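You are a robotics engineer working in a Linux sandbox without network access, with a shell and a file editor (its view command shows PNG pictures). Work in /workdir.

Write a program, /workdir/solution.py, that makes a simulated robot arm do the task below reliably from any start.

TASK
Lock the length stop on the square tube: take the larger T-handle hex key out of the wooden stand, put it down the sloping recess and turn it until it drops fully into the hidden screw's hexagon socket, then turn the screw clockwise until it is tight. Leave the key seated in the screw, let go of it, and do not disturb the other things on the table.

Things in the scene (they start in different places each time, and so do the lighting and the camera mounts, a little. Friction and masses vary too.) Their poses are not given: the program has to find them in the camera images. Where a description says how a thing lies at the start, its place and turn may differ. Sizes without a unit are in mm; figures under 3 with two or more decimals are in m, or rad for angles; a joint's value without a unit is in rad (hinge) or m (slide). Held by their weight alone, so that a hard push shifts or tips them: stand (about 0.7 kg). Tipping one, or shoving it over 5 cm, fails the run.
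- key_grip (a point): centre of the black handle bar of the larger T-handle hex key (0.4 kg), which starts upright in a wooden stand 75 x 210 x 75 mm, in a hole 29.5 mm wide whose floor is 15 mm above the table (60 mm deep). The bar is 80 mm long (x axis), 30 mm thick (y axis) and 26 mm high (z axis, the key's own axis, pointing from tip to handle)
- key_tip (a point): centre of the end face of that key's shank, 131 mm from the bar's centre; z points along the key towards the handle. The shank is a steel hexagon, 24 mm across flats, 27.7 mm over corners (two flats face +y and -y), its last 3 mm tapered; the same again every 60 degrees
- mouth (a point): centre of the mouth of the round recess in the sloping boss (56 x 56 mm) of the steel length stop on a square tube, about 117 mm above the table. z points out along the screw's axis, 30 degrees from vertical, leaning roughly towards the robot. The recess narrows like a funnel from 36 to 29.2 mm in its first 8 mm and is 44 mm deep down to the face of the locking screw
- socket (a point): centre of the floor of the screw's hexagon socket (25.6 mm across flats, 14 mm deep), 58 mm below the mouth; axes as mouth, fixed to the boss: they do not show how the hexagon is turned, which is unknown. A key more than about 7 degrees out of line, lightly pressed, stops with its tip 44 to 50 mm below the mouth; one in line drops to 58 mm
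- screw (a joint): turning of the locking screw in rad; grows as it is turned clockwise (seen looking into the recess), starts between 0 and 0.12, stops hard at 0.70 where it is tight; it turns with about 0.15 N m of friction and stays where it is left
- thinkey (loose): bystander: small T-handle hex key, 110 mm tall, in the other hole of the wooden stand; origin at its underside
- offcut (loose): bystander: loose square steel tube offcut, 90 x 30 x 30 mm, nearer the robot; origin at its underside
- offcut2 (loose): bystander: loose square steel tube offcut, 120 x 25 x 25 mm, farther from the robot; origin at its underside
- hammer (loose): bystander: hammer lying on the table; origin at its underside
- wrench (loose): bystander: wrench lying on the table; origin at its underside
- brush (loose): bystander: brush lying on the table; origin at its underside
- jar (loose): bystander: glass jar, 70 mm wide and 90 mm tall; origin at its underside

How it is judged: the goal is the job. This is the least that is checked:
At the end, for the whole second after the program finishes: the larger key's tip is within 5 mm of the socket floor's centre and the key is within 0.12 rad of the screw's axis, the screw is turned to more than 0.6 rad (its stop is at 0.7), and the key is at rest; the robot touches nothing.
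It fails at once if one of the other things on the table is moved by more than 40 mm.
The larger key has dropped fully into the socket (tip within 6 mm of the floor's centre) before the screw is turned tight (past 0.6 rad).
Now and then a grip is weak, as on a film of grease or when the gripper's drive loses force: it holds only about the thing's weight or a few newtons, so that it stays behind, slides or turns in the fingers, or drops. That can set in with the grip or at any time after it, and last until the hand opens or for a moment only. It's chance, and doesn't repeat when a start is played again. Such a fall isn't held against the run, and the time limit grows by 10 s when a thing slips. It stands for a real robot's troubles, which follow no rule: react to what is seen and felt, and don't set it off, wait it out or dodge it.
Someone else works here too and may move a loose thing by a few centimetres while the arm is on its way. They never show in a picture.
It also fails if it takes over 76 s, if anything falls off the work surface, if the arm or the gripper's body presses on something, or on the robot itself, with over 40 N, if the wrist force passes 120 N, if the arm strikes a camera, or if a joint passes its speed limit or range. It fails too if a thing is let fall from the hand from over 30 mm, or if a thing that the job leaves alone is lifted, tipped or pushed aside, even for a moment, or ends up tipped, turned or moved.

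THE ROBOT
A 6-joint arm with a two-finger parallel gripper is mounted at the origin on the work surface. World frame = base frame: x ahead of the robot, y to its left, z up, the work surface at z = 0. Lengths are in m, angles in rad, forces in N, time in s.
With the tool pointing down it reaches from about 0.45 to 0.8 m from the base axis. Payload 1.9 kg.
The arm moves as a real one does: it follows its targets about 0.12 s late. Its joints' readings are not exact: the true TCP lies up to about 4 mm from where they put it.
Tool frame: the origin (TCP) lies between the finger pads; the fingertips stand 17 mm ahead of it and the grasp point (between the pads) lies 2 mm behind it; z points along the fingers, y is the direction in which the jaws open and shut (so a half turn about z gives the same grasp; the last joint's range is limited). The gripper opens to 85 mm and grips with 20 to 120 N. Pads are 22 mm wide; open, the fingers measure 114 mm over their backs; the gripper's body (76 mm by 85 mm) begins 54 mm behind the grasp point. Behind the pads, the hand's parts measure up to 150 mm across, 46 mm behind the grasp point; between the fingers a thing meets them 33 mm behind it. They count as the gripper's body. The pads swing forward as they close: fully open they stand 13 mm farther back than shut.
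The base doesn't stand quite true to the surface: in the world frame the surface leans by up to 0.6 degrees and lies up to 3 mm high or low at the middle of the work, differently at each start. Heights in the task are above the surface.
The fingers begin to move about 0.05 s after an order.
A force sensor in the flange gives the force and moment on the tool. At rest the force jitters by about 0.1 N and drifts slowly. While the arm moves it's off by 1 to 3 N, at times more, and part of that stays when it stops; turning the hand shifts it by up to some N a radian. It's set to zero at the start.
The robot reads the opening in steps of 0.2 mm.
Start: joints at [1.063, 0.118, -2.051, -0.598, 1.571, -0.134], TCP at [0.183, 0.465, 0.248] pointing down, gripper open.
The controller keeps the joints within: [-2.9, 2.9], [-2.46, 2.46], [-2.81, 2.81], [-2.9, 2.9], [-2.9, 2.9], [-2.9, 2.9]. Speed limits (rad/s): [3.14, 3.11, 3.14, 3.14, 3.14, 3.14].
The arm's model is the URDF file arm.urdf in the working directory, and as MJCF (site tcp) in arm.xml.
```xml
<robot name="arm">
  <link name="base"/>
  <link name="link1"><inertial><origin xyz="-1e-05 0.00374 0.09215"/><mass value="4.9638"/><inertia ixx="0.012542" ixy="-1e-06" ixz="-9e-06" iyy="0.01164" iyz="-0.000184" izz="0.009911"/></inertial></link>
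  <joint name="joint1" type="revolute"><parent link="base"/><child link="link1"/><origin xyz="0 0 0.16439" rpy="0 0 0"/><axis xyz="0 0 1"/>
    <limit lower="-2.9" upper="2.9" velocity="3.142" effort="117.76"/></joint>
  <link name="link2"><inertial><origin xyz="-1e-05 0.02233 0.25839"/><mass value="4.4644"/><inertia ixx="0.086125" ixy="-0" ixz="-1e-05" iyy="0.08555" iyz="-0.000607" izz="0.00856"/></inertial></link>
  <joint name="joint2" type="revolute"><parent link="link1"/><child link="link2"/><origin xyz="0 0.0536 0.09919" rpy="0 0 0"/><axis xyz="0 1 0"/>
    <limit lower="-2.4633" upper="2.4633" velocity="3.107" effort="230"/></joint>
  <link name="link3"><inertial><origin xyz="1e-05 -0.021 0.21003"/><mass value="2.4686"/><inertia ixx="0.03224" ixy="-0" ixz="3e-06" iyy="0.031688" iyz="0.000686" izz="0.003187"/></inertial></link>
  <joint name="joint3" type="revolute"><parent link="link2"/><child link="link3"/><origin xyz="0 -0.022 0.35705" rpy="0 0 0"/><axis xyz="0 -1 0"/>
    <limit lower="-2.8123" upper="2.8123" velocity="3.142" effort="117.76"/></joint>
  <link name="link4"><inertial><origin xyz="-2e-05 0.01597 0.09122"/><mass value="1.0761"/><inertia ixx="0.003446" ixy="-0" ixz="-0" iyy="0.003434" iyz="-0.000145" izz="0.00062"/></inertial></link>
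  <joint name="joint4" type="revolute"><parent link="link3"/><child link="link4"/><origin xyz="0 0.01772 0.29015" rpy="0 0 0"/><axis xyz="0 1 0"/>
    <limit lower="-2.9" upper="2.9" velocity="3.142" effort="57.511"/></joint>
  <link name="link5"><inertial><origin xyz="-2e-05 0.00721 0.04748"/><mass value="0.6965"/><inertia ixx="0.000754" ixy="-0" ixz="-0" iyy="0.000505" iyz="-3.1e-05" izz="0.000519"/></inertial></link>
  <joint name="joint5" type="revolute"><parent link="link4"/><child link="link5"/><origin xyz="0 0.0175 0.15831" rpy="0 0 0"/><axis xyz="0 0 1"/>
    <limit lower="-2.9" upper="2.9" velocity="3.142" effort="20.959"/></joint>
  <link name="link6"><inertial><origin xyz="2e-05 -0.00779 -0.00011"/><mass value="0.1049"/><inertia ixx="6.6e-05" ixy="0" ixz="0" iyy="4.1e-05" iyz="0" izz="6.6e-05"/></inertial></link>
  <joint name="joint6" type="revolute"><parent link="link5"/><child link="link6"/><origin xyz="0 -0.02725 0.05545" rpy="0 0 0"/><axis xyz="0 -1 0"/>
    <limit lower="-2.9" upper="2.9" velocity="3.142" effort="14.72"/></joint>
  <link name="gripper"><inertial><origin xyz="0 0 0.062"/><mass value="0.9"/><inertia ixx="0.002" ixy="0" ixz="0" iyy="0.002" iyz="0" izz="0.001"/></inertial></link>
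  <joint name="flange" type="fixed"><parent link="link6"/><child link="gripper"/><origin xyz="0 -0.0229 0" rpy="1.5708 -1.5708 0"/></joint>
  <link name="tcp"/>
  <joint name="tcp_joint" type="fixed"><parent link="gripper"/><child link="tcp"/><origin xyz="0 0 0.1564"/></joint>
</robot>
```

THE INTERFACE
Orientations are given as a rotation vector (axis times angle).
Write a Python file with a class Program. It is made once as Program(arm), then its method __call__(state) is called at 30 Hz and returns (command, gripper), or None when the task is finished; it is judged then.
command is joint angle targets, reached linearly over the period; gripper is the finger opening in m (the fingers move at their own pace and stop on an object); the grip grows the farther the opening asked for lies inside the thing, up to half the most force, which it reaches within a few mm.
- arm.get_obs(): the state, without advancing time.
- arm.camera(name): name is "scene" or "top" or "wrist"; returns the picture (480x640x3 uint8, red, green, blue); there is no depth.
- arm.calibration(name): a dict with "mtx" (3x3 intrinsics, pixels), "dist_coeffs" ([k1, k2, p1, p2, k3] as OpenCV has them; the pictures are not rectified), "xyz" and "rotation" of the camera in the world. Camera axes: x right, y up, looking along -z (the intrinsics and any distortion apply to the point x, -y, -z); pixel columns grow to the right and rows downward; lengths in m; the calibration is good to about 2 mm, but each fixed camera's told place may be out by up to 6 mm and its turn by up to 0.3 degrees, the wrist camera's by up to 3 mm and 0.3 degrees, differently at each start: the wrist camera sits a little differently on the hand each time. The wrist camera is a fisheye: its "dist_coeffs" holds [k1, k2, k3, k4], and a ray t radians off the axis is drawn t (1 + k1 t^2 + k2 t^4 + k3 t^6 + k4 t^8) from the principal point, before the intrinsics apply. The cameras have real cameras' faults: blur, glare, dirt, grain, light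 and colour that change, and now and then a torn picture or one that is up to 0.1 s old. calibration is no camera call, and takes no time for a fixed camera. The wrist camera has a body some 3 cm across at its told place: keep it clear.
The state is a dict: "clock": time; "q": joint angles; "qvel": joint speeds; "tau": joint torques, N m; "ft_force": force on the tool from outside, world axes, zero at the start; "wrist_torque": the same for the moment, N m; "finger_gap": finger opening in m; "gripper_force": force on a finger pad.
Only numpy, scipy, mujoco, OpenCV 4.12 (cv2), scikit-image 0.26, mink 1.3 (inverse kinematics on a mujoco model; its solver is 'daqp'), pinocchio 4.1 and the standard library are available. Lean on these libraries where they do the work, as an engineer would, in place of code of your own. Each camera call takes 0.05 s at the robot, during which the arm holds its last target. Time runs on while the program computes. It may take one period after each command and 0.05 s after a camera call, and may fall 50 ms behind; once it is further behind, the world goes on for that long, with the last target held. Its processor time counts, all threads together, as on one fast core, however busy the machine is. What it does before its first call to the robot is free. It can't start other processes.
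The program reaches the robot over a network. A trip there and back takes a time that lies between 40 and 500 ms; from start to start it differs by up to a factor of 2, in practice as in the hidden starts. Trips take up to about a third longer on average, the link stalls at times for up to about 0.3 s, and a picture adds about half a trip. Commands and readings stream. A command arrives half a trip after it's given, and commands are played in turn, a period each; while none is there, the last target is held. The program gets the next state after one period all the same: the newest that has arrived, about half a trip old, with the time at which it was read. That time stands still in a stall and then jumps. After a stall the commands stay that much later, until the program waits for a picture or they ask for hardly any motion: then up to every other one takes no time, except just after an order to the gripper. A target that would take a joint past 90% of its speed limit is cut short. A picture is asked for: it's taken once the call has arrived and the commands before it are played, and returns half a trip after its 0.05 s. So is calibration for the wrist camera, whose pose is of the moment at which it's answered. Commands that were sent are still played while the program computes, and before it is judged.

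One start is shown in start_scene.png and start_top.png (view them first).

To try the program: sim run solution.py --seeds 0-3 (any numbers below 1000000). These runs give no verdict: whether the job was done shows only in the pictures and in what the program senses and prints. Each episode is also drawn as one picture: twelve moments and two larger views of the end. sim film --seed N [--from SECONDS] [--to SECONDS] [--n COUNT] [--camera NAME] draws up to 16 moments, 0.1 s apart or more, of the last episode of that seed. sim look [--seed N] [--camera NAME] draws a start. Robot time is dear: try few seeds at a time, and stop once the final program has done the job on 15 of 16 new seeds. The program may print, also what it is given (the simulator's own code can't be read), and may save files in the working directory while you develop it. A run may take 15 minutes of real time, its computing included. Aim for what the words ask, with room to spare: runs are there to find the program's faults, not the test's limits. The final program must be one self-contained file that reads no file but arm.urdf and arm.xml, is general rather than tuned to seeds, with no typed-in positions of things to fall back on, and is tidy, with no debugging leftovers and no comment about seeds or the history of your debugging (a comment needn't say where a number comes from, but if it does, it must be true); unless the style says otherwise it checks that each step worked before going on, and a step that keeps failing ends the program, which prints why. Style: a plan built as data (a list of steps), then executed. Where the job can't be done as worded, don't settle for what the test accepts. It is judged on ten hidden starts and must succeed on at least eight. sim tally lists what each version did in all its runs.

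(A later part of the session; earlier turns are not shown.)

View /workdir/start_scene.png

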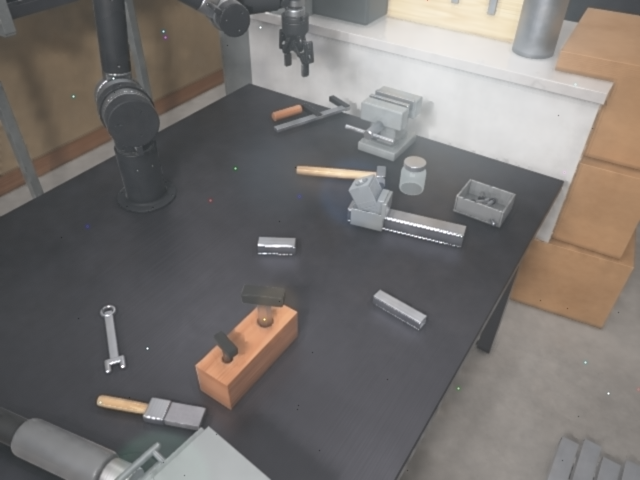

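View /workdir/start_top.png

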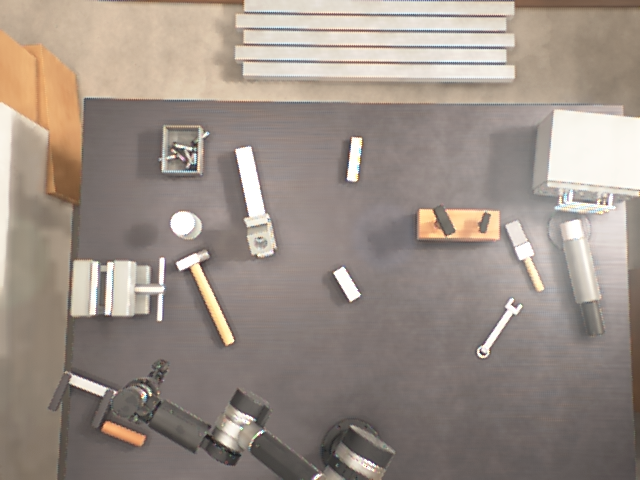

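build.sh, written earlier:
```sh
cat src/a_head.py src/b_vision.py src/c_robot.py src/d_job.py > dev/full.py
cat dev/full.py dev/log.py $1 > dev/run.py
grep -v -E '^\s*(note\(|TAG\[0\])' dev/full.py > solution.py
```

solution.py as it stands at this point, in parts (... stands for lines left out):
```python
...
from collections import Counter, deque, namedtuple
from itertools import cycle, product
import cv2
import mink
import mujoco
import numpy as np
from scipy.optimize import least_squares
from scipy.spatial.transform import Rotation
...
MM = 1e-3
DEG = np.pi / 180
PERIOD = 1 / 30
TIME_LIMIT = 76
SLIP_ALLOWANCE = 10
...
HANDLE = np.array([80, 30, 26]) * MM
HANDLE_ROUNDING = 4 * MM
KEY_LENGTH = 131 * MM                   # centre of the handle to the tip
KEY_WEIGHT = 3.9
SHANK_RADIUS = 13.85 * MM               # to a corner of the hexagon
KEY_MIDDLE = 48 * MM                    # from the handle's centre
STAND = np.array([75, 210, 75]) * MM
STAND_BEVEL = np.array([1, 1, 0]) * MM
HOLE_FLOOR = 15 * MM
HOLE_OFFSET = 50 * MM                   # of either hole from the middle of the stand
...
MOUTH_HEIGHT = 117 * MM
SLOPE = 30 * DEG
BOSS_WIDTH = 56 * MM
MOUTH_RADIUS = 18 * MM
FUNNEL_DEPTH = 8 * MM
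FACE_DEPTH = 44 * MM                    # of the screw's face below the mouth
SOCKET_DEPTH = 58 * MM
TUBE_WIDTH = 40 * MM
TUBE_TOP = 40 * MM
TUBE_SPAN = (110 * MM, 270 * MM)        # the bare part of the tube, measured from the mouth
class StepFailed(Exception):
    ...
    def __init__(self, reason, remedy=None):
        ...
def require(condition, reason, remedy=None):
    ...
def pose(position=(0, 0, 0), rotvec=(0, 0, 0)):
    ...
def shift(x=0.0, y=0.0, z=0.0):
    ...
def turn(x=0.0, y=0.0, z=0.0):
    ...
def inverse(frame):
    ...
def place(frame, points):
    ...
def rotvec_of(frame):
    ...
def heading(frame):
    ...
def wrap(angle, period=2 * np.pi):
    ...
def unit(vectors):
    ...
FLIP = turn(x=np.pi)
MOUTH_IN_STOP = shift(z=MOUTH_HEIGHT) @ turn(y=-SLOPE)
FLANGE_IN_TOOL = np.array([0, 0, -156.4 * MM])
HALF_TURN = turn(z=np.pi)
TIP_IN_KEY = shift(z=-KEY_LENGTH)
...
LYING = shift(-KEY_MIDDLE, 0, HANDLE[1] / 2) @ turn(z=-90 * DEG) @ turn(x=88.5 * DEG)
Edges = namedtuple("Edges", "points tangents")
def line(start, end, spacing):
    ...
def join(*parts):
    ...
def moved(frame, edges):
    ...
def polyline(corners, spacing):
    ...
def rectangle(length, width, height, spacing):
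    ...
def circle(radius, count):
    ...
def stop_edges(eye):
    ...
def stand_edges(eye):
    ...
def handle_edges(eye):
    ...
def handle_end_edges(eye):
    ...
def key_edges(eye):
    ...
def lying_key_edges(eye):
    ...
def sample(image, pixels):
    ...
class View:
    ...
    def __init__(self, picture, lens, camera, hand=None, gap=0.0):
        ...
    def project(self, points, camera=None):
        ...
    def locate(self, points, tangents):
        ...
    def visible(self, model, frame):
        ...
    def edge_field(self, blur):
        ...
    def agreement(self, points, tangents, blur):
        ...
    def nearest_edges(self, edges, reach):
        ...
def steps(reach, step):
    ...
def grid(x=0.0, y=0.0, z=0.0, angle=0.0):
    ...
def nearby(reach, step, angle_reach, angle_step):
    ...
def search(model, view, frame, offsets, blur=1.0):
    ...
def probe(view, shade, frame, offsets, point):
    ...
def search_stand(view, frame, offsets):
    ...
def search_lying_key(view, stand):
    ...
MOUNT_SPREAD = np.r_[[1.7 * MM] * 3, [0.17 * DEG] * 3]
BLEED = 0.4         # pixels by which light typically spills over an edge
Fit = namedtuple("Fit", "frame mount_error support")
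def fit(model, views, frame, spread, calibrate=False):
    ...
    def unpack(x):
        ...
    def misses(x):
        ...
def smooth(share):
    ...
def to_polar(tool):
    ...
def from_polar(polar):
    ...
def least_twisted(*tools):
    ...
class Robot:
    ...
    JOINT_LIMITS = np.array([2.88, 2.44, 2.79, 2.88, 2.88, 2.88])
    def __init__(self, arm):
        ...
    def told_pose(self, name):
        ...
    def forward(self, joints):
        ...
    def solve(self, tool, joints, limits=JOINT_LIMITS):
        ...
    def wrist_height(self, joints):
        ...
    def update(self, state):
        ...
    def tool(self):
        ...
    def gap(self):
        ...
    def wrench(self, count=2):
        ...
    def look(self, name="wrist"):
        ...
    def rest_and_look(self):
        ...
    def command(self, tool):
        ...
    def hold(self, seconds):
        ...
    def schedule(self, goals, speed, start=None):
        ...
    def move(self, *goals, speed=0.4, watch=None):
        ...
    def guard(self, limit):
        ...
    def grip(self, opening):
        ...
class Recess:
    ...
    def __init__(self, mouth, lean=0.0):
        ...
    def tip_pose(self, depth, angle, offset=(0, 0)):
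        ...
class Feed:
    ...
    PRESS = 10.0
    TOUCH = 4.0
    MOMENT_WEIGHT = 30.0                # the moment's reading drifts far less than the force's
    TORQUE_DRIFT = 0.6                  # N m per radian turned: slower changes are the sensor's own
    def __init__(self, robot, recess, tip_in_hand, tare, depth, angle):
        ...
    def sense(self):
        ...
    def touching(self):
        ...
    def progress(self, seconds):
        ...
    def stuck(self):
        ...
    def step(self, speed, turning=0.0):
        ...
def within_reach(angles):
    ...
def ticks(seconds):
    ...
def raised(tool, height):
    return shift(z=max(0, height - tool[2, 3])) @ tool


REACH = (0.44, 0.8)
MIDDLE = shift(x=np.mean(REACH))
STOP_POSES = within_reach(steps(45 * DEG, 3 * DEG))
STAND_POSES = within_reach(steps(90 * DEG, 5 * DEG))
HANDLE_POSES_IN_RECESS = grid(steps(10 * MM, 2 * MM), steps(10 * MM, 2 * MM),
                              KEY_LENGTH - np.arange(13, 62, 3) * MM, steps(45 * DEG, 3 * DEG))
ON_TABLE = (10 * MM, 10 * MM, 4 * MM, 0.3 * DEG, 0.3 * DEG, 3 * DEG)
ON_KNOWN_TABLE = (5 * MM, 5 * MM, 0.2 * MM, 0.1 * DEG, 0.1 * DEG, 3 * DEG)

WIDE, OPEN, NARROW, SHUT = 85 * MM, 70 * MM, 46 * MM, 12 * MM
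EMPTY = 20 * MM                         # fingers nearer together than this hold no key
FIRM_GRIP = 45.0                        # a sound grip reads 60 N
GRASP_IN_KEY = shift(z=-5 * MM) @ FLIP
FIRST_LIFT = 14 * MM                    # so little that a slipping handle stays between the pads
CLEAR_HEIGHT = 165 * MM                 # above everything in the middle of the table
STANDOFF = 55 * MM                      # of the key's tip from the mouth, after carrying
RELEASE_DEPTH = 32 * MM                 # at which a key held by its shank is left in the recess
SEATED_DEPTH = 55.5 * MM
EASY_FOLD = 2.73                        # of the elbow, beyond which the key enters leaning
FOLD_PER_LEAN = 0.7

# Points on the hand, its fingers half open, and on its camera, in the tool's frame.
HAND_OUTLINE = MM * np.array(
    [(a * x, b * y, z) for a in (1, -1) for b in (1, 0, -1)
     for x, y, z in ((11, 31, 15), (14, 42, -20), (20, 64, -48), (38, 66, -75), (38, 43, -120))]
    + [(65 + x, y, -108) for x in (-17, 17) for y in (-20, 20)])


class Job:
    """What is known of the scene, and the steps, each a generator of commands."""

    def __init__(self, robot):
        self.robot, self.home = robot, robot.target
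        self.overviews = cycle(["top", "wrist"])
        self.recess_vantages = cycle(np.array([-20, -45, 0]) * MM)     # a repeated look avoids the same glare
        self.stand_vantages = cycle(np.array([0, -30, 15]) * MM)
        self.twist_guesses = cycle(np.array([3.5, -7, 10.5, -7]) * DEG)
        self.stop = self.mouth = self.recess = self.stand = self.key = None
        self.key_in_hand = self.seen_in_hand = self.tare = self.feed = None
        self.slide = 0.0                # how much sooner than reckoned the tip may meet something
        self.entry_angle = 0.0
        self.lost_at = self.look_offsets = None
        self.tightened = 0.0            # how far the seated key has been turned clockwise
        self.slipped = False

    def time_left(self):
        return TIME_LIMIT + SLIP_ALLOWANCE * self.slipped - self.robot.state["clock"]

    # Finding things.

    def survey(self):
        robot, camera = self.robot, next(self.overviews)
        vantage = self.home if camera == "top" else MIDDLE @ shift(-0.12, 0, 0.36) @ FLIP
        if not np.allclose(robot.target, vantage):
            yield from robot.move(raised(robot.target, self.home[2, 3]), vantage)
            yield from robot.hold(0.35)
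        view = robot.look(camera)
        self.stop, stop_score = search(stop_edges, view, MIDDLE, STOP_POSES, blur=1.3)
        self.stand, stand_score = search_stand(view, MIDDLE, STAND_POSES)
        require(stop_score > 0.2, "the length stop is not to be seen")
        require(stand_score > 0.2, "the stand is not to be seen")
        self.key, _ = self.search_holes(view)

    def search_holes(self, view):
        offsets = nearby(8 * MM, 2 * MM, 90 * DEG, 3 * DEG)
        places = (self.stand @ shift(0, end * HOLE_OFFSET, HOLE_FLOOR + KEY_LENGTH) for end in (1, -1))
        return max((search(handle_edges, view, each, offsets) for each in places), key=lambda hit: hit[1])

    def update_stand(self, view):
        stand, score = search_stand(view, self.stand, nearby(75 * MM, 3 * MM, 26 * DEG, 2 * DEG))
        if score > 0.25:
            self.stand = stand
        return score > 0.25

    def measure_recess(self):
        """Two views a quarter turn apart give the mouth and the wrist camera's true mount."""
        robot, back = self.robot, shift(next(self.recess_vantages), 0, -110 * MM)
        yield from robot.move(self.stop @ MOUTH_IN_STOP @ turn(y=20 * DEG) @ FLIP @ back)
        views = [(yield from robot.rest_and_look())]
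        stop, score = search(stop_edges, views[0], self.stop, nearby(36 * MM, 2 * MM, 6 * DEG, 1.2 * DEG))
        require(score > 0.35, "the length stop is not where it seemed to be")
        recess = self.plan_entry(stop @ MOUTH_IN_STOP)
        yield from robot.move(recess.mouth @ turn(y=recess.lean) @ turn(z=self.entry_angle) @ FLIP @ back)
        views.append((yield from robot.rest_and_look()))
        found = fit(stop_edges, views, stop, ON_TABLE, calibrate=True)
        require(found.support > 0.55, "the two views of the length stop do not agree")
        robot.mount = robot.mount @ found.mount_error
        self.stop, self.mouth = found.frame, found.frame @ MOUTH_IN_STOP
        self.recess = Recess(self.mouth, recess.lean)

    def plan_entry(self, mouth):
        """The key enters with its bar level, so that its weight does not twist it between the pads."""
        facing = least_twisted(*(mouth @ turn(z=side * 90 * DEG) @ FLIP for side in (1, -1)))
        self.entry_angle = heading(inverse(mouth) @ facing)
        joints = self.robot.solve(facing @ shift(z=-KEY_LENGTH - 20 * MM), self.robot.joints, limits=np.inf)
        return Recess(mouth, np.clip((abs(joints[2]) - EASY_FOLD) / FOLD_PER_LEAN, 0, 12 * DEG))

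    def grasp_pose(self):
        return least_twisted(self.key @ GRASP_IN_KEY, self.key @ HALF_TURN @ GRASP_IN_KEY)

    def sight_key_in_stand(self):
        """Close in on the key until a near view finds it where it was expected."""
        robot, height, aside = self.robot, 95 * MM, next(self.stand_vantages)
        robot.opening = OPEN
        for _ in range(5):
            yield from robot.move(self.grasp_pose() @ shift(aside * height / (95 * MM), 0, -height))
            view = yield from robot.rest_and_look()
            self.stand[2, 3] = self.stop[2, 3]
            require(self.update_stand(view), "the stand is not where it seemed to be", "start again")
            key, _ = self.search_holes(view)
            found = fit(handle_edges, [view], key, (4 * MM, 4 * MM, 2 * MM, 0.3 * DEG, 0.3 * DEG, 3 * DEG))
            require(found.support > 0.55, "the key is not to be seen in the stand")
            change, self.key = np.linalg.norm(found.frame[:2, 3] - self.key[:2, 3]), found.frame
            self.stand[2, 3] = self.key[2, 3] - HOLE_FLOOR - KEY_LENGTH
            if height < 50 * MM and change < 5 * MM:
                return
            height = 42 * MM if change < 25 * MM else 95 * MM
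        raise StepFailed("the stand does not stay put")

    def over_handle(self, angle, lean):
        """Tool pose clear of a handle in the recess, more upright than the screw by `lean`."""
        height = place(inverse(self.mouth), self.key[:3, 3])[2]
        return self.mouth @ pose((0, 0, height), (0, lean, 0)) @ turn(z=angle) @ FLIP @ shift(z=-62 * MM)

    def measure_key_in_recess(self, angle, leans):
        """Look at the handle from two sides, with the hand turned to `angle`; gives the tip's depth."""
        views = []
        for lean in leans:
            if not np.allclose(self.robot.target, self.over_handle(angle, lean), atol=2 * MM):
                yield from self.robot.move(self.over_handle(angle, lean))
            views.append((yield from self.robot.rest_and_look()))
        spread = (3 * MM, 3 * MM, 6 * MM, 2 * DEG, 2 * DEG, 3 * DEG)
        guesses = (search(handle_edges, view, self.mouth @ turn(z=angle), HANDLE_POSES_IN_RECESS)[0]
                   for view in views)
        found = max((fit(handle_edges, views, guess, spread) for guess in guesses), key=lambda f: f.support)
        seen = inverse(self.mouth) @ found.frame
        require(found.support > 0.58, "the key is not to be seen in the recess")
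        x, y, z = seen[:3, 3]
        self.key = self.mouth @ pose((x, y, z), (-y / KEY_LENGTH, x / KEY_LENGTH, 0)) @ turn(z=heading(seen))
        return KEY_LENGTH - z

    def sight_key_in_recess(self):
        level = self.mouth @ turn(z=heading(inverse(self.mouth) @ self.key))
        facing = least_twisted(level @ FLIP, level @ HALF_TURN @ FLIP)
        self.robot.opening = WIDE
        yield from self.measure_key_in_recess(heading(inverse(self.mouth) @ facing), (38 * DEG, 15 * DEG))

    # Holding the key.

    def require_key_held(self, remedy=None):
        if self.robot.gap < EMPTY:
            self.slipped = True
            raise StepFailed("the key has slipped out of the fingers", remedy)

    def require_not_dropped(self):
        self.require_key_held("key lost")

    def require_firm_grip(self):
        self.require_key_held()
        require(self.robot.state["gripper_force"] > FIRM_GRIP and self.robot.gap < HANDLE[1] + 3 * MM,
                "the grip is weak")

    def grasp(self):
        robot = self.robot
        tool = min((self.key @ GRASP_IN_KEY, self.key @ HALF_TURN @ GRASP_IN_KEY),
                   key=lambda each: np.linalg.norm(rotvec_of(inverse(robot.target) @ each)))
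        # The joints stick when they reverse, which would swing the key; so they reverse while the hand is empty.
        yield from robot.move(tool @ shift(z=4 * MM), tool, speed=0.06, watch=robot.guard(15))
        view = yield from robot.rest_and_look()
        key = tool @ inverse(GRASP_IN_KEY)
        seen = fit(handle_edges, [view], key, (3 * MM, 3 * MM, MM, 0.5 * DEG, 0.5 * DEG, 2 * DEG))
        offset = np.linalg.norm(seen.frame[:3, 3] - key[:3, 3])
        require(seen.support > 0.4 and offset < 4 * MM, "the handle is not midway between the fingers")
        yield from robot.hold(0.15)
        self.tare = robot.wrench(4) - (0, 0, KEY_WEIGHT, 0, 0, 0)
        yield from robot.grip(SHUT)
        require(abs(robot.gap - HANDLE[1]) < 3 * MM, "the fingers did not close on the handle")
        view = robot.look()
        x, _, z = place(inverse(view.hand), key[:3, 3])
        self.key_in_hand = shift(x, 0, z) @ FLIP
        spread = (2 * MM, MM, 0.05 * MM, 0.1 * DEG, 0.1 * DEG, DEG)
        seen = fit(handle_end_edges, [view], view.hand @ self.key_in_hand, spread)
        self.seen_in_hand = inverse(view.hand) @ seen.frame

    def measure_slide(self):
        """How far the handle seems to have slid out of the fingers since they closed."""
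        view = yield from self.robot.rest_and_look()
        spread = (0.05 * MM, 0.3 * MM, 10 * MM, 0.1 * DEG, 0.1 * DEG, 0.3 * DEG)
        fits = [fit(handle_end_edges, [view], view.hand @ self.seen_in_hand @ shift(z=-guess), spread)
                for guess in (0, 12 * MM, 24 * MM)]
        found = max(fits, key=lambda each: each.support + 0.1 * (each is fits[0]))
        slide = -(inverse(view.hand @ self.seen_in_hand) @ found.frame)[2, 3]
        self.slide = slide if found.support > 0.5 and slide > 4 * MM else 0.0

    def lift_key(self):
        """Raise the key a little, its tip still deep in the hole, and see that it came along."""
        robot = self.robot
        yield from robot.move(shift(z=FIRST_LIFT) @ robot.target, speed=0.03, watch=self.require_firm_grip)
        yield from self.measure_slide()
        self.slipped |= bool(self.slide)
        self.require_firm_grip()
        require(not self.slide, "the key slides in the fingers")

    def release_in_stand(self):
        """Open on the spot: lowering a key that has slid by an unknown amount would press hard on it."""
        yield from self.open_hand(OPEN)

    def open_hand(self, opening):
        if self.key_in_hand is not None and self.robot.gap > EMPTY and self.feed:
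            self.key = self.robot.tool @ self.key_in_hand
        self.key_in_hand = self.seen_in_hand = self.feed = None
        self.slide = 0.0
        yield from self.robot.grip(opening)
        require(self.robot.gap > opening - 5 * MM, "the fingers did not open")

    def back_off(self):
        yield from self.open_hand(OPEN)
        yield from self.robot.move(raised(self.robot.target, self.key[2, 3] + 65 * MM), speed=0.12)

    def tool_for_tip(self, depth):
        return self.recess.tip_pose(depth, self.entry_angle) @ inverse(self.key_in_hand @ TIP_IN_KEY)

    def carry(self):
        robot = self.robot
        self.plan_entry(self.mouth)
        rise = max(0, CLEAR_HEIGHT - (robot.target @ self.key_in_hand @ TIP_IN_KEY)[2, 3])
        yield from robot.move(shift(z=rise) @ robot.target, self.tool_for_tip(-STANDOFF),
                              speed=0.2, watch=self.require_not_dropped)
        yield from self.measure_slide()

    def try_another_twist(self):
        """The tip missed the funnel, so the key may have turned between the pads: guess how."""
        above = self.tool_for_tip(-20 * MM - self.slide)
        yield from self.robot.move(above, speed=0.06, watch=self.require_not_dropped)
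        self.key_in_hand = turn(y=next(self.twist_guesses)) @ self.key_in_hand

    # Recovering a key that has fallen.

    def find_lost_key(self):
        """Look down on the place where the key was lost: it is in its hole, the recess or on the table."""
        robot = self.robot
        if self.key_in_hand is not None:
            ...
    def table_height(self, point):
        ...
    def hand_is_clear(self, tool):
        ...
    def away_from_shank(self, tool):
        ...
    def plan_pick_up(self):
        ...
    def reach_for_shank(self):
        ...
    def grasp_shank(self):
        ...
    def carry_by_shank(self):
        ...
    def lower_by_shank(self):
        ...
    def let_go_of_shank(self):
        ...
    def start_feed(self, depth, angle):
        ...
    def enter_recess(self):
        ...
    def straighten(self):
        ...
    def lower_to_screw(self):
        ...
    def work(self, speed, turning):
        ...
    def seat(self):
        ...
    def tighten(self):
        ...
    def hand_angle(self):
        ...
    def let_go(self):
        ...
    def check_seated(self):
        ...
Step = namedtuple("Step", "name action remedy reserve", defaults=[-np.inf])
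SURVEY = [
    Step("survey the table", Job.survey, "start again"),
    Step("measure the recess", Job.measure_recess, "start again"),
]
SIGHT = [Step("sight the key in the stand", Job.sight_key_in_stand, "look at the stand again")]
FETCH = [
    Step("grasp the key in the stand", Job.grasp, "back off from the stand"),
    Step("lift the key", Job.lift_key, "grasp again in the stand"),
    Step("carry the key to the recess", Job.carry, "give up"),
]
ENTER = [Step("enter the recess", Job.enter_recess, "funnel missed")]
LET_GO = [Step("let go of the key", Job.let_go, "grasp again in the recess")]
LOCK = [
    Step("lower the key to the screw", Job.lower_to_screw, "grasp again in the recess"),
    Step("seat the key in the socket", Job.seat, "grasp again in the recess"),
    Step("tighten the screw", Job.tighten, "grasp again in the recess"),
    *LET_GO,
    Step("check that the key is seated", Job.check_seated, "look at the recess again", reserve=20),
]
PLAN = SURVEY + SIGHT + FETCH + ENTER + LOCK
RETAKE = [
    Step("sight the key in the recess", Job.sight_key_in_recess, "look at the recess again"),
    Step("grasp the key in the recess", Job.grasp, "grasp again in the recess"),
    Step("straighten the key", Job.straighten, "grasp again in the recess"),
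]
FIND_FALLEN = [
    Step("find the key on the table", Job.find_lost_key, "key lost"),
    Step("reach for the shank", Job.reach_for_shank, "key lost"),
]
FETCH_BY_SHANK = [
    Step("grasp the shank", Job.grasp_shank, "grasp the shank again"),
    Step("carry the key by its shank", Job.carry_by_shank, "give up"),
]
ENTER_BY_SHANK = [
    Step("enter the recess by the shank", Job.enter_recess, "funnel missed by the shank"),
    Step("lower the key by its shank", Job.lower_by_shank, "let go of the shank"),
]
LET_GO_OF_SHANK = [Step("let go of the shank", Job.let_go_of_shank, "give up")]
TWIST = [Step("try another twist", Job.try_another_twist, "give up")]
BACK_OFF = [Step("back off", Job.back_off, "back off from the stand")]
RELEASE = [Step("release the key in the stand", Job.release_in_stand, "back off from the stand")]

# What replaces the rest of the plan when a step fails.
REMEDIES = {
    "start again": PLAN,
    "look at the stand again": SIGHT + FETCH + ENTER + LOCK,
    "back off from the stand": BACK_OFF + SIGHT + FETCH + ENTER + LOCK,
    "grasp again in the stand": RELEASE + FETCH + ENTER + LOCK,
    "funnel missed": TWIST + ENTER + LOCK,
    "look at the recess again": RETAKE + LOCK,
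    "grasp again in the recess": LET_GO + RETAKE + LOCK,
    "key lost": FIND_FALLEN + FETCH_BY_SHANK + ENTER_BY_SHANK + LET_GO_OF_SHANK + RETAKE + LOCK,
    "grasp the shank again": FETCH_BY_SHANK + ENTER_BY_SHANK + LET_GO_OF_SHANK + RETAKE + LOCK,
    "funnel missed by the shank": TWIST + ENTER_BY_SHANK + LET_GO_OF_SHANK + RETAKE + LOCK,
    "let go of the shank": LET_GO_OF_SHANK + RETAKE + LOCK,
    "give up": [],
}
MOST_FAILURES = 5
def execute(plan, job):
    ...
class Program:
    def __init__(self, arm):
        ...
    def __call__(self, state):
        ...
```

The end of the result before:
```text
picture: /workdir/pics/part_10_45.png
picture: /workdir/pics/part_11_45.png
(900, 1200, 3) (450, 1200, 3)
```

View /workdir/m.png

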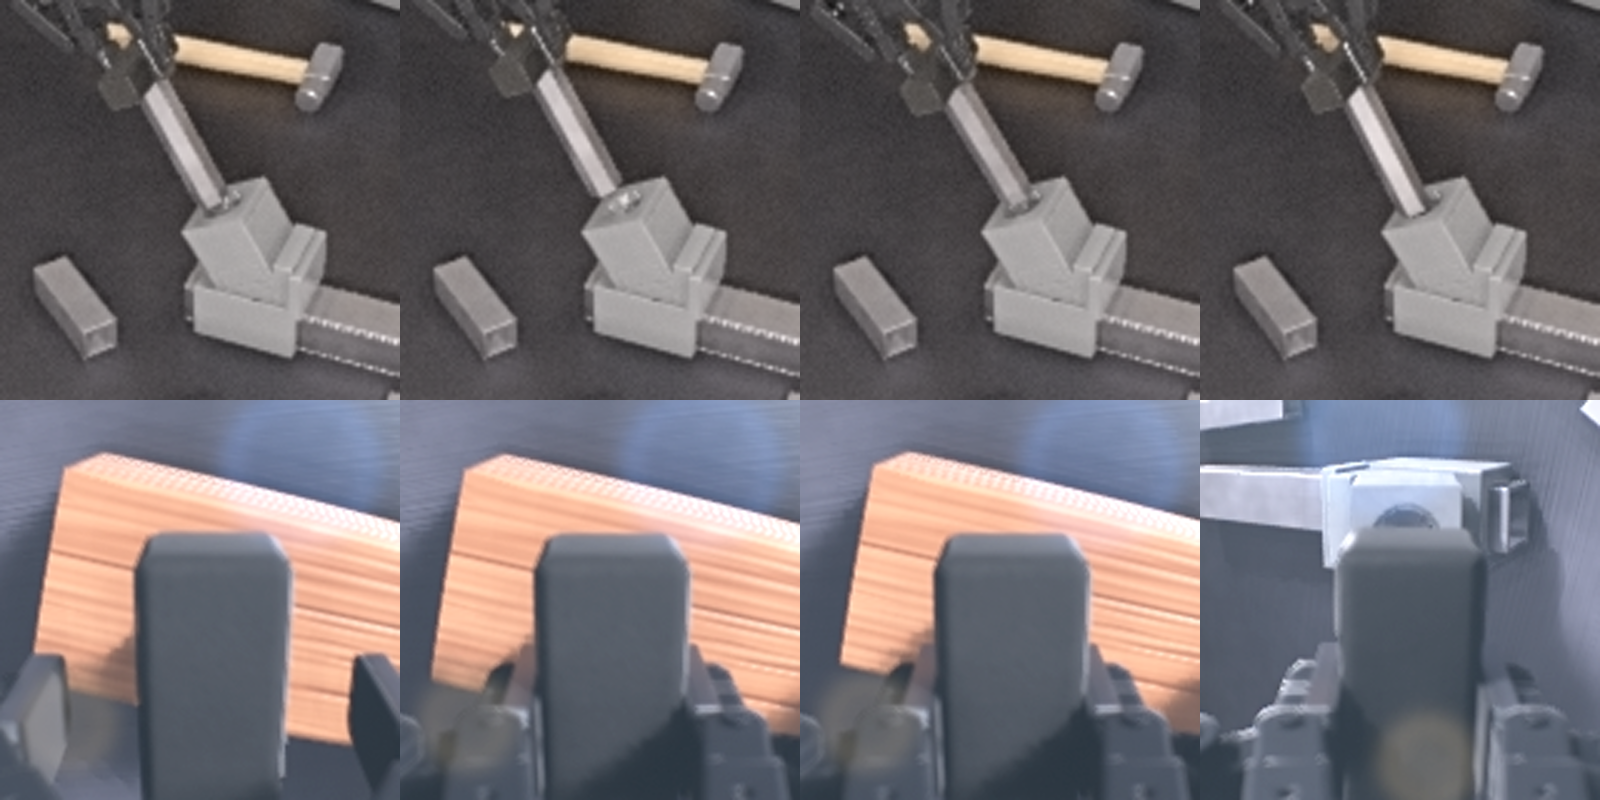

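```bash
cd /workdir && python - <<'E'
exec(open('dev/ed.py').read())
sub(D,'self.twist_guesses = cycle(np.array([3.5, -7, 10.5, -7]) * DEG)','self.tilt_guesses = cycle(np.array([(3, 0), (-1.5, 3.5), (0, -7), (0, 10.5)]) * DEG)')
s=open(D).read()
i=s.index('    def try_another_twist'); j=s.index('    # Recovering a key')
s=s[:i]+'''    def try_another_tilt(self):
        """The tip missed the funnel, so the key may have sagged, or twisted between the pads: guess how."""
        above = self.tool_for_tip(-20 * MM - self.slide)
        yield from self.robot.move(above, speed=0.06, watch=self.require_not_dropped)
        sag, twist = next(self.tilt_guesses)
        level_axis = self.mouth[:3, 1] @ above[:3, :3]
        self.key_in_hand = pose(rotvec=sag * level_axis) @ turn(y=twist) @ self.key_in_hand

'''+s[j:]
s=s.replace('TWIST = [Step("try another twist", Job.try_another_twist','TILT = [Step("try another tilt", Job.try_another_tilt').replace('TWIST +','TILT +')
open(D,'w').write(s)
E
echo 'carry;n>60;12' > dev/cases.txt; rm -rf data/case_*; sh build.sh dev/weak.py; sim run dev/run.py --seeds 45 2>&1 | grep -v -E '[0-9] (stand|key|recess|between|held|survey) [-0-9]' ; sim tally | tail -2
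```

```text
seed 45: ran (73.85 s, 1.19 s of it while the program computed)
  peaks (forces smoothed over 0.04 s; joint_speed as a share of its limit): {'wrist_N': 33.28, 'joint_speed': 0.59}
  printed:
    case ['carry', 'n>60', '12']
    14.7 s: could not lift the key: the grip is weak.
      19.6 slide 0.75 [0.92 0.88 0.32] 59.46
    weak at 22.1167 61 -99
      23.1 slide 5.73 [0.6  0.56 0.64] 59.3
    29.0 s: could not enter the recess: the key does not go into the funnel.
      37.2 contact 40.21 [-0.09 -0.19]
    50.2 s: could not seat the key in the socket: the key does not drop into the socket.
      55.0 in recess 0.9 [-5.62  0.66 70.49] -49.81
      60.9 contact 60.37 [0. 0.]
      62.1 seated 60.92 0.08 [-0.6   1.03] None
      67.0 tight 56.31 60.69 0.39
      71.5 in recess 0.97 [-4.86  0.41 73.33] -100.78
    Done: the screw is tight and the key is seated.
    log data/r_8282177.pkl
seed 45 drawn, picture: /workdir/pics/film_63_45.png
1 run
version 18, dev/run.py: 1 runs, on seeds 45; peak wrist force 33 N, highest fall 0 mm, largest shift of a thing to be left alone 1 mm
The program as it stands hasn't run.
```

```bash
cd /workdir && sh build.sh && awk 'length>120' solution.py; grep -n -i -E 'note\(|TAG|seed|debug|pickle|open\(' solution.py; md5sum solution.py; sim run solution.py --seeds 100-107 2>&1; sim tally | tail -2
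```

```text
673:        self.recess_vantages = cycle(np.array([-20, -45, 0]) * MM)     # a repeated look avoids the same glare
674:        self.stand_vantages = cycle(np.array([0, -30, 15]) * MM)
691:        vantage = self.home if camera == "top" else MIDDLE @ shift(-0.12, 0, 0.36) @ FLIP
692:        if not np.allclose(robot.target, vantage):
693:            yield from robot.move(raised(robot.target, self.home[2, 3]), vantage)
715:        robot, back = self.robot, shift(next(self.recess_vantages), 0, -110 * MM)
741:        robot, height, aside = self.robot, 95 * MM, next(self.stand_vantages)
4dc07e7ff3c3635caef18f1bc9ac8574  solution.py
seed 100: ran (39.0 s, 0.89 s of it while the program computed)
  peaks (forces smoothed over 0.04 s; joint_speed as a share of its limit): {'wrist_N': 22.75, 'joint_speed': 0.52}
  printed:
    Done: the screw is tight and the key is seated.
seed 101: ran (44.37 s, 0.94 s of it while the program computed)
  peaks (forces smoothed over 0.04 s; joint_speed as a share of its limit): {'wrist_N': 28.28, 'joint_speed': 0.51}
  printed:
    Done: the screw is tight and the key is seated.
seed 102: ran (36.6 s, 0.84 s of it while the program computed)
  peaks (forces smoothed over 0.04 s; joint_speed as a share of its limit): {'wrist_N': 18.96, 'joint_speed': 0.56}
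  printed:
    Done: the screw is tight and the key is seated.
seed 103: ran (41.28 s, 0.92 s of it while the program computed)
  peaks (forces smoothed over 0.04 s; joint_speed as a share of its limit): {'wrist_N': 23.46, 'joint_speed': 0.51}
  printed:
    Done: the screw is tight and the key is seated.
seed 104: ran (39.21 s, 0.78 s of it while the program computed)
  peaks (forces smoothed over 0.04 s; joint_speed as a share of its limit): {'wrist_N': 28.87, 'joint_speed': 0.56}
  printed:
    Done: the screw is tight and the key is seated.
seed 105: ran (39.11 s, 0.77 s of it while the program computed)
  peaks (forces smoothed over 0.04 s; joint_speed as a share of its limit): {'wrist_N': 5.71, 'joint_speed': 0.59}
  printed:
    Done: the screw is tight and the key is seated.
seed 106: ran (41.28 s, 0.74 s of it while the program computed)
  peaks (forces smoothed over 0.04 s; joint_speed as a share of its limit): {'wrist_N': 24.42, 'joint_speed': 0.51}
  printed:
    Done: the screw is tight and the key is seated.
seed 107: ran (43.23 s, 0.95 s of it while the program computed)
  peaks (forces smoothed over 0.04 s; joint_speed as a share of its limit): {'wrist_N': 23.34, 'joint_speed': 0.6}
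  printed:
    Done: the screw is tight and the key is seated.
seed 100 drawn, picture: /workdir/pics/film_71_100.png
seed 101 drawn, picture: /workdir/pics/film_71_101.png
seed 102 drawn, picture: /workdir/pics/film_71_102.png
seed 103 drawn, picture: /workdir/pics/film_71_103.png
seed 104 drawn, picture: /workdir/pics/film_71_104.png
seed 105 drawn, picture: /workdir/pics/film_71_105.png
seed 106 drawn, picture: /workdir/pics/film_71_106.png
seed 107 drawn, picture: /workdir/pics/film_71_107.png
8 run
version 18, dev/run.py: 1 runs, on seeds 45; peak wrist force 33 N, highest fall 0 mm, largest shift of a thing to be left alone 1 mm
version 19, solution.py as it stands: 8 runs, on seeds 100-107; peak wrist force 29 N, highest fall 0 mm, largest shift of a thing to be left alone 0 mm
```

View /workdir/pics/film_71_105.png

```bash
cd /workdir && sim film --seed 105 --from 20 --to 36 --n 16 --camera wrist; sim run solution.py --seeds 108-115 2>&1; sim tally | tail -1
```

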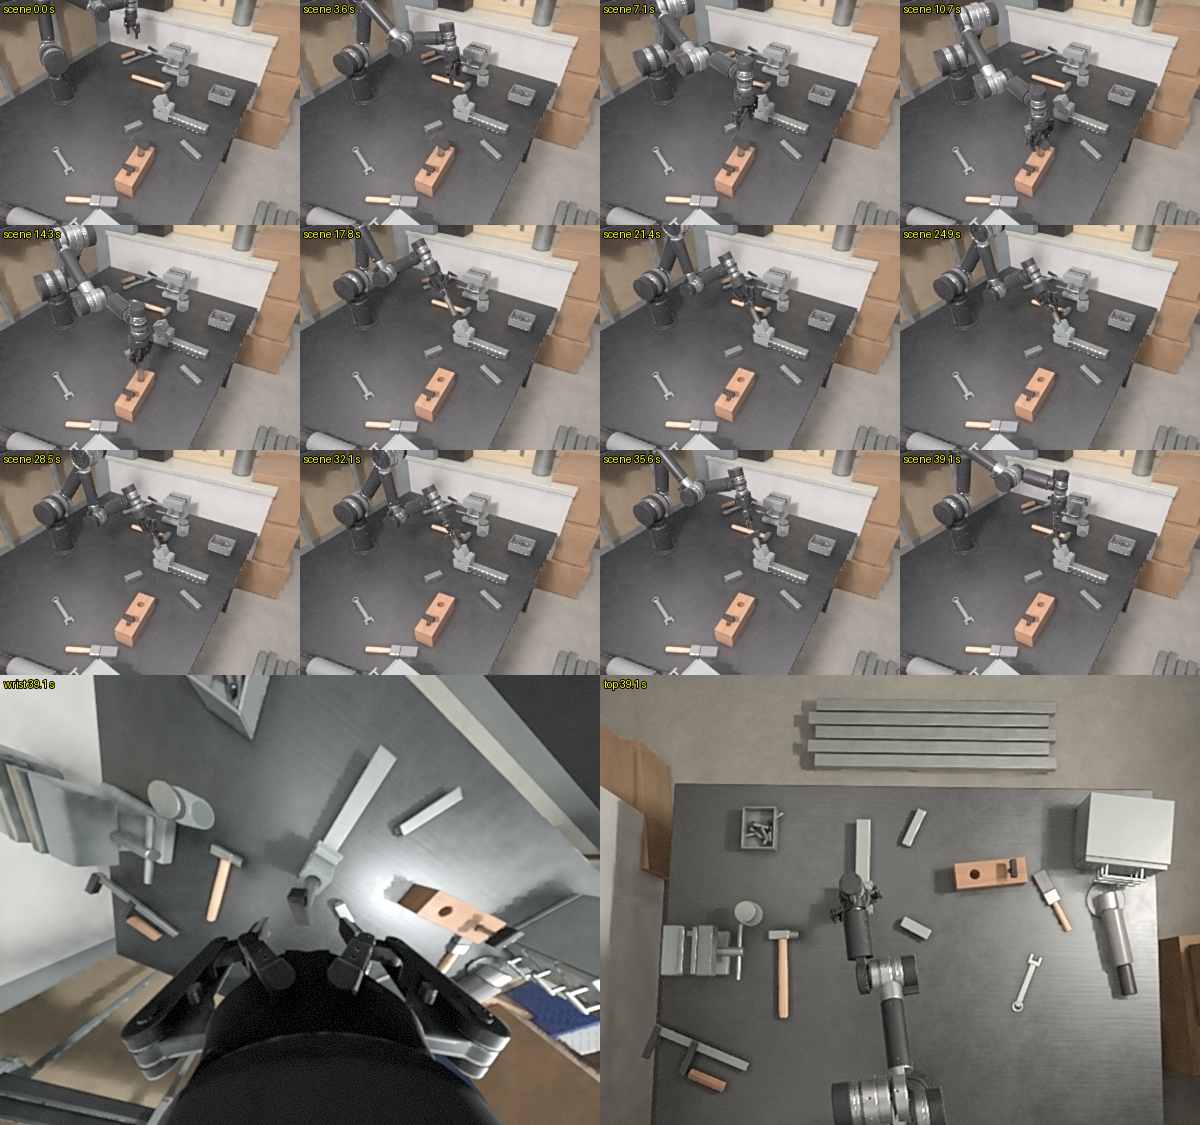

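```text
picture: /workdir/pics/part_12_105.png
seed 108: ran (37.98 s, 0.97 s of it while the program computed)
  peaks (forces smoothed over 0.04 s; joint_speed as a share of its limit): {'wrist_N': 25.65, 'joint_speed': 0.57}
  printed:
    Done: the screw is tight and the key is seated.
seed 109: ran (38.06 s, 1.0 s of it while the program computed)
  peaks (forces smoothed over 0.04 s; joint_speed as a share of its limit): {'wrist_N': 26.76, 'joint_speed': 0.6}
  printed:
    Done: the screw is tight and the key is seated.
seed 110: ran (42.76 s, 1.0 s of it while the program computed)
  peaks (forces smoothed over 0.04 s; joint_speed as a share of its limit): {'wrist_N': 27.69, 'joint_speed': 0.57}
  printed:
    14.1 s: could not lift the key: the grip is weak.
    Done: the screw is tight and the key is seated.
seed 111: ran (40.13 s, 0.92 s of it while the program computed)
  peaks (forces smoothed over 0.04 s; joint_speed as a share of its limit): {'wrist_N': 20.68, 'joint_speed': 0.61}
  printed:
    Done: the screw is tight and the key is seated.
seed 112: ran (38.1 s, 0.79 s of it while the program computed)
  peaks (forces smoothed over 0.04 s; joint_speed as a share of its limit): {'wrist_N': 19.04, 'joint_speed': 0.51}
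  printed:
    Done: the screw is tight and the key is seated.
seed 113: ran (39.43 s, 0.8 s of it while the program computed)
  peaks (forces smoothed over 0.04 s; joint_speed as a share of its limit): {'wrist_N': 8.22, 'joint_speed': 0.59}
  printed:
    Done: the screw is tight and the key is seated.
seed 114: ran (43.61 s, 0.91 s of it while the program computed)
  peaks (forces smoothed over 0.04 s; joint_speed as a share of its limit): {'wrist_N': 27.34, 'joint_speed': 0.46}
  printed:
    Done: the screw is tight and the key is seated.
seed 115: ran (39.94 s, 0.84 s of it while the program computed)
  peaks (forces smoothed over 0.04 s; joint_speed as a share of its limit): {'wrist_N': 16.38, 'joint_speed': 0.53}
  printed:
    Done: the screw is tight and the key is seated.
seed 108 drawn, picture: /workdir/pics/film_79_108.png
seed 109 drawn, picture: /workdir/pics/film_79_109.png
seed 110 drawn, picture: /workdir/pics/film_79_110.png
seed 111 drawn, picture: /workdir/pics/film_79_111.png
seed 112 drawn, picture: /workdir/pics/film_79_112.png
seed 113 drawn, picture: /workdir/pics/film_79_113.png
seed 114 drawn, picture: /workdir/pics/film_79_114.png
seed 115 drawn, picture: /workdir/pics/film_79_115.png
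8 run
version 19, solution.py as it stands: 16 runs, on seeds 100-115; peak wrist force 29 N, highest fall 0 mm, largest shift of a thing to be left alone 1 mm
```

```bash
cd /workdir && python - <<'E'
import cv2,numpy as np,glob
t=[]
for s in range(100,116):
    im=cv2.imread(glob.glob(f'pics/film_7*_{s}.png')[0]); c=cv2.resize(im[775:975,190:410],(396,360),interpolation=cv2.INTER_CUBIC)
    cv2.putText(c,str(s),(5,22),0,.7,(0,255,255),2); t.append(c)
cv2.imwrite('m.png',np.vstack([np.hstack(t[i:i+4]) for i in range(0,16,4)]))
E
md5sum solution.py
```

View /workdir/m.png

View /workdir/pics/part_12_105.png

```text
4dc07e7ff3c3635caef18f1bc9ac8574  solution.py
```

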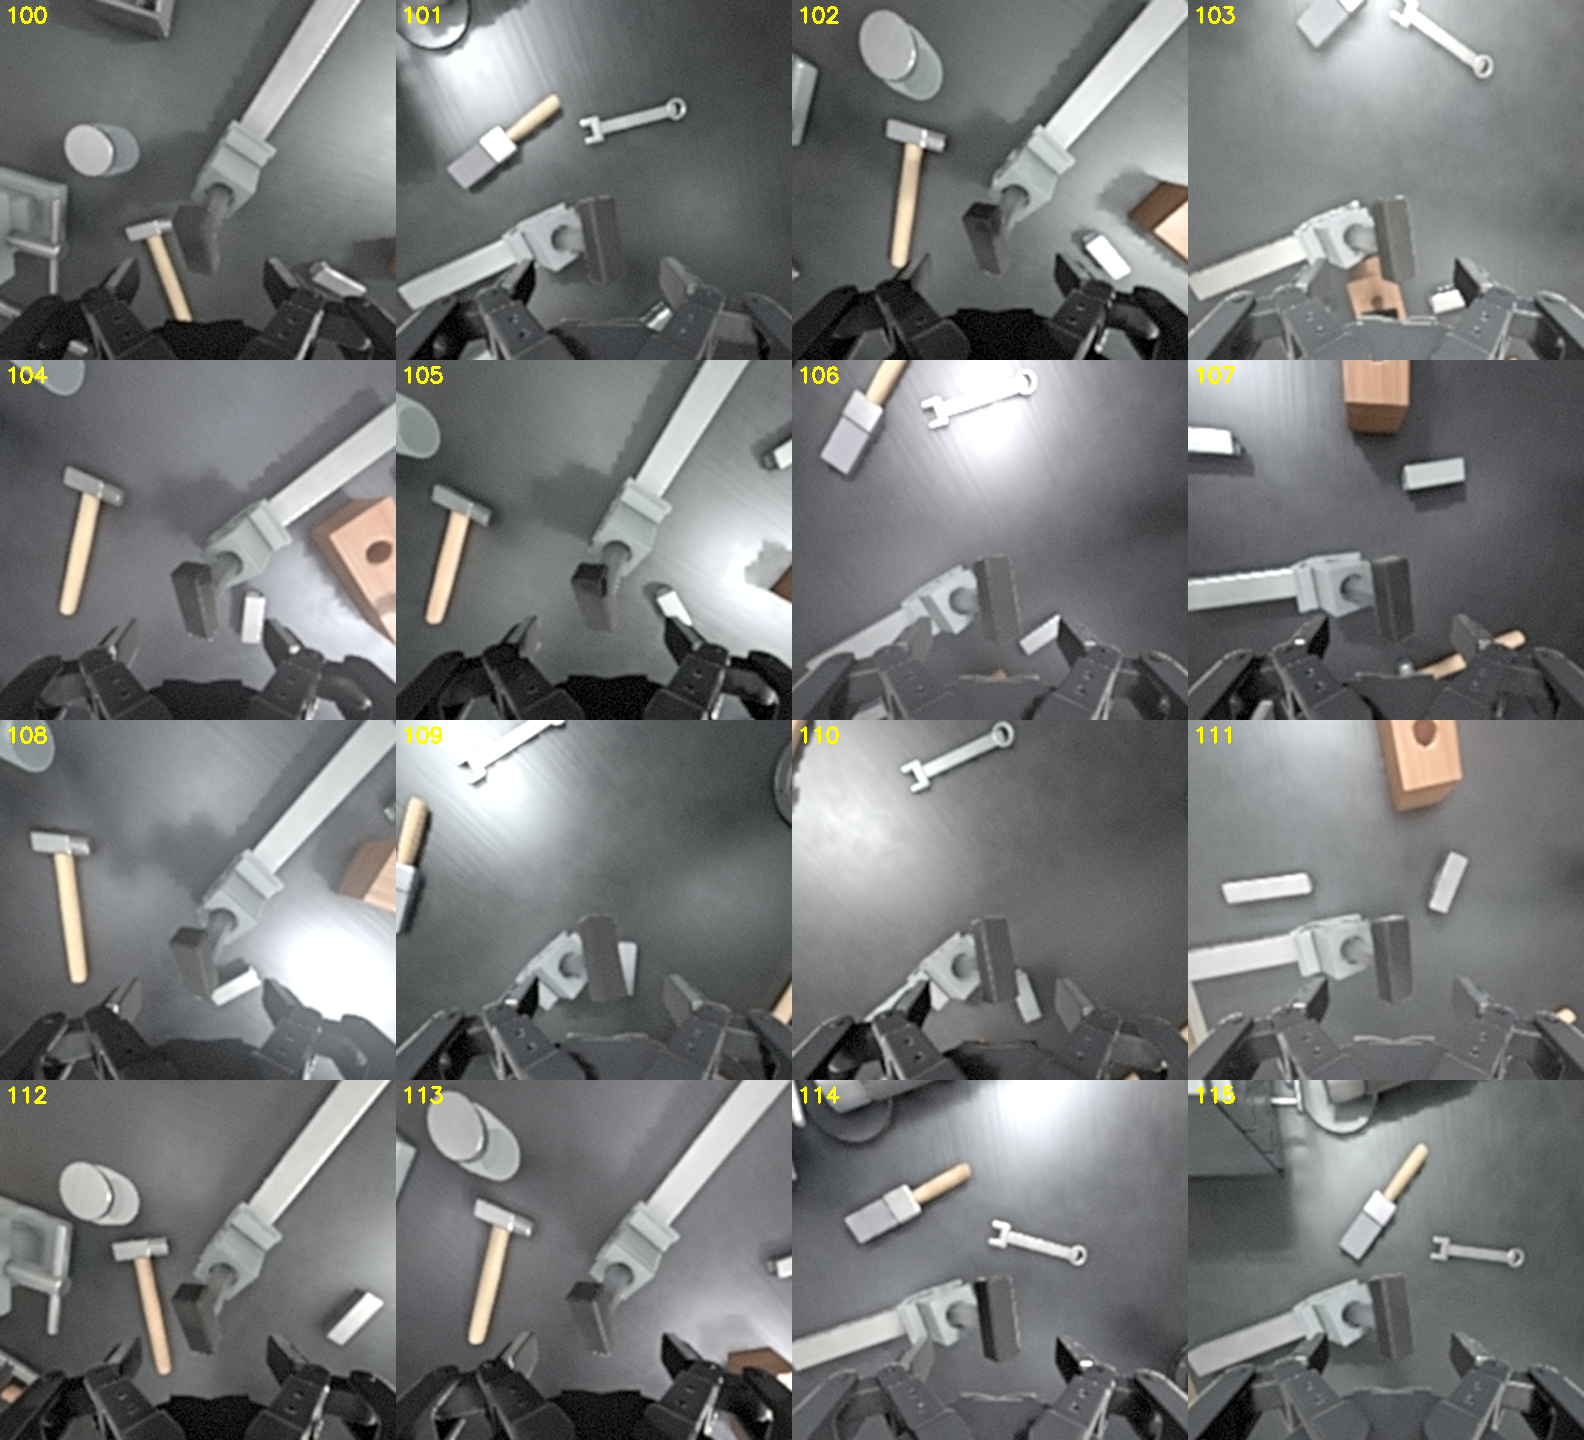

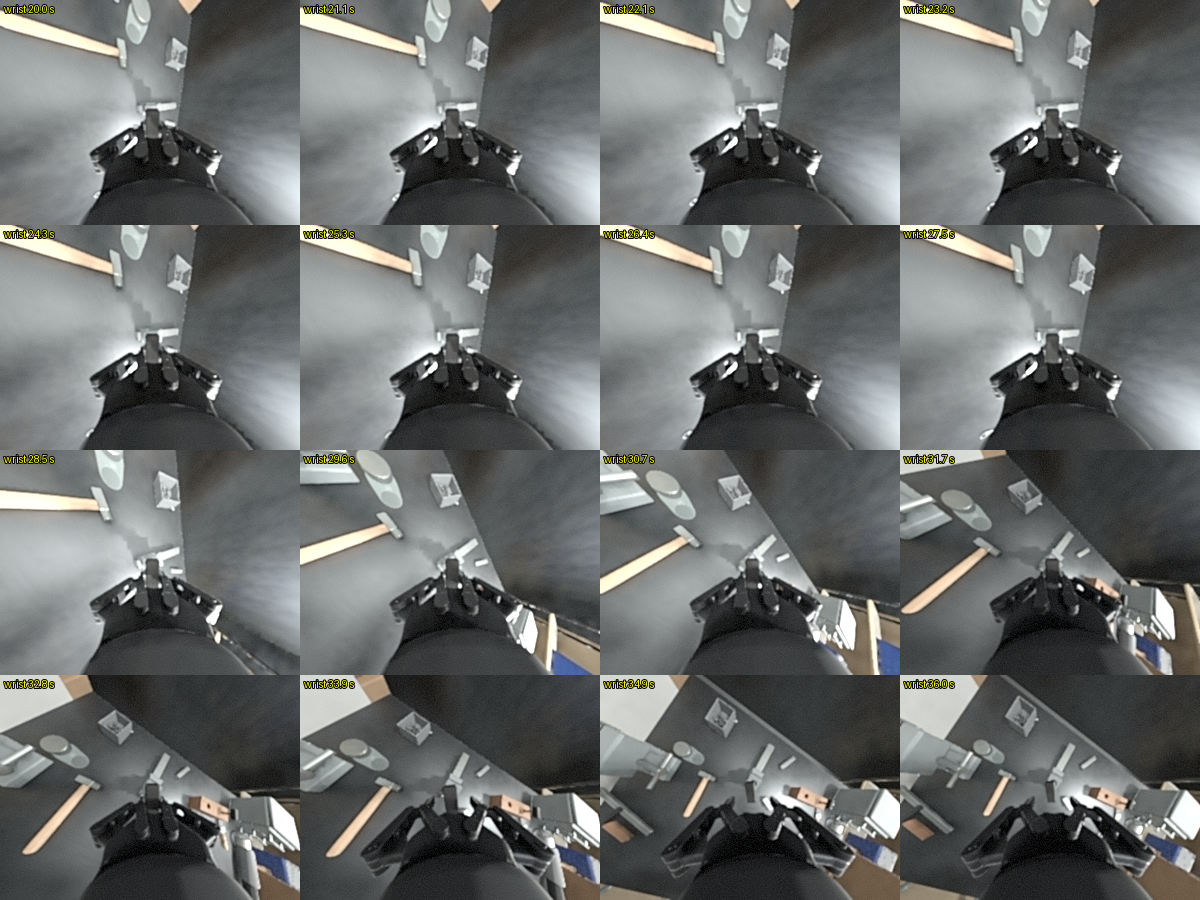

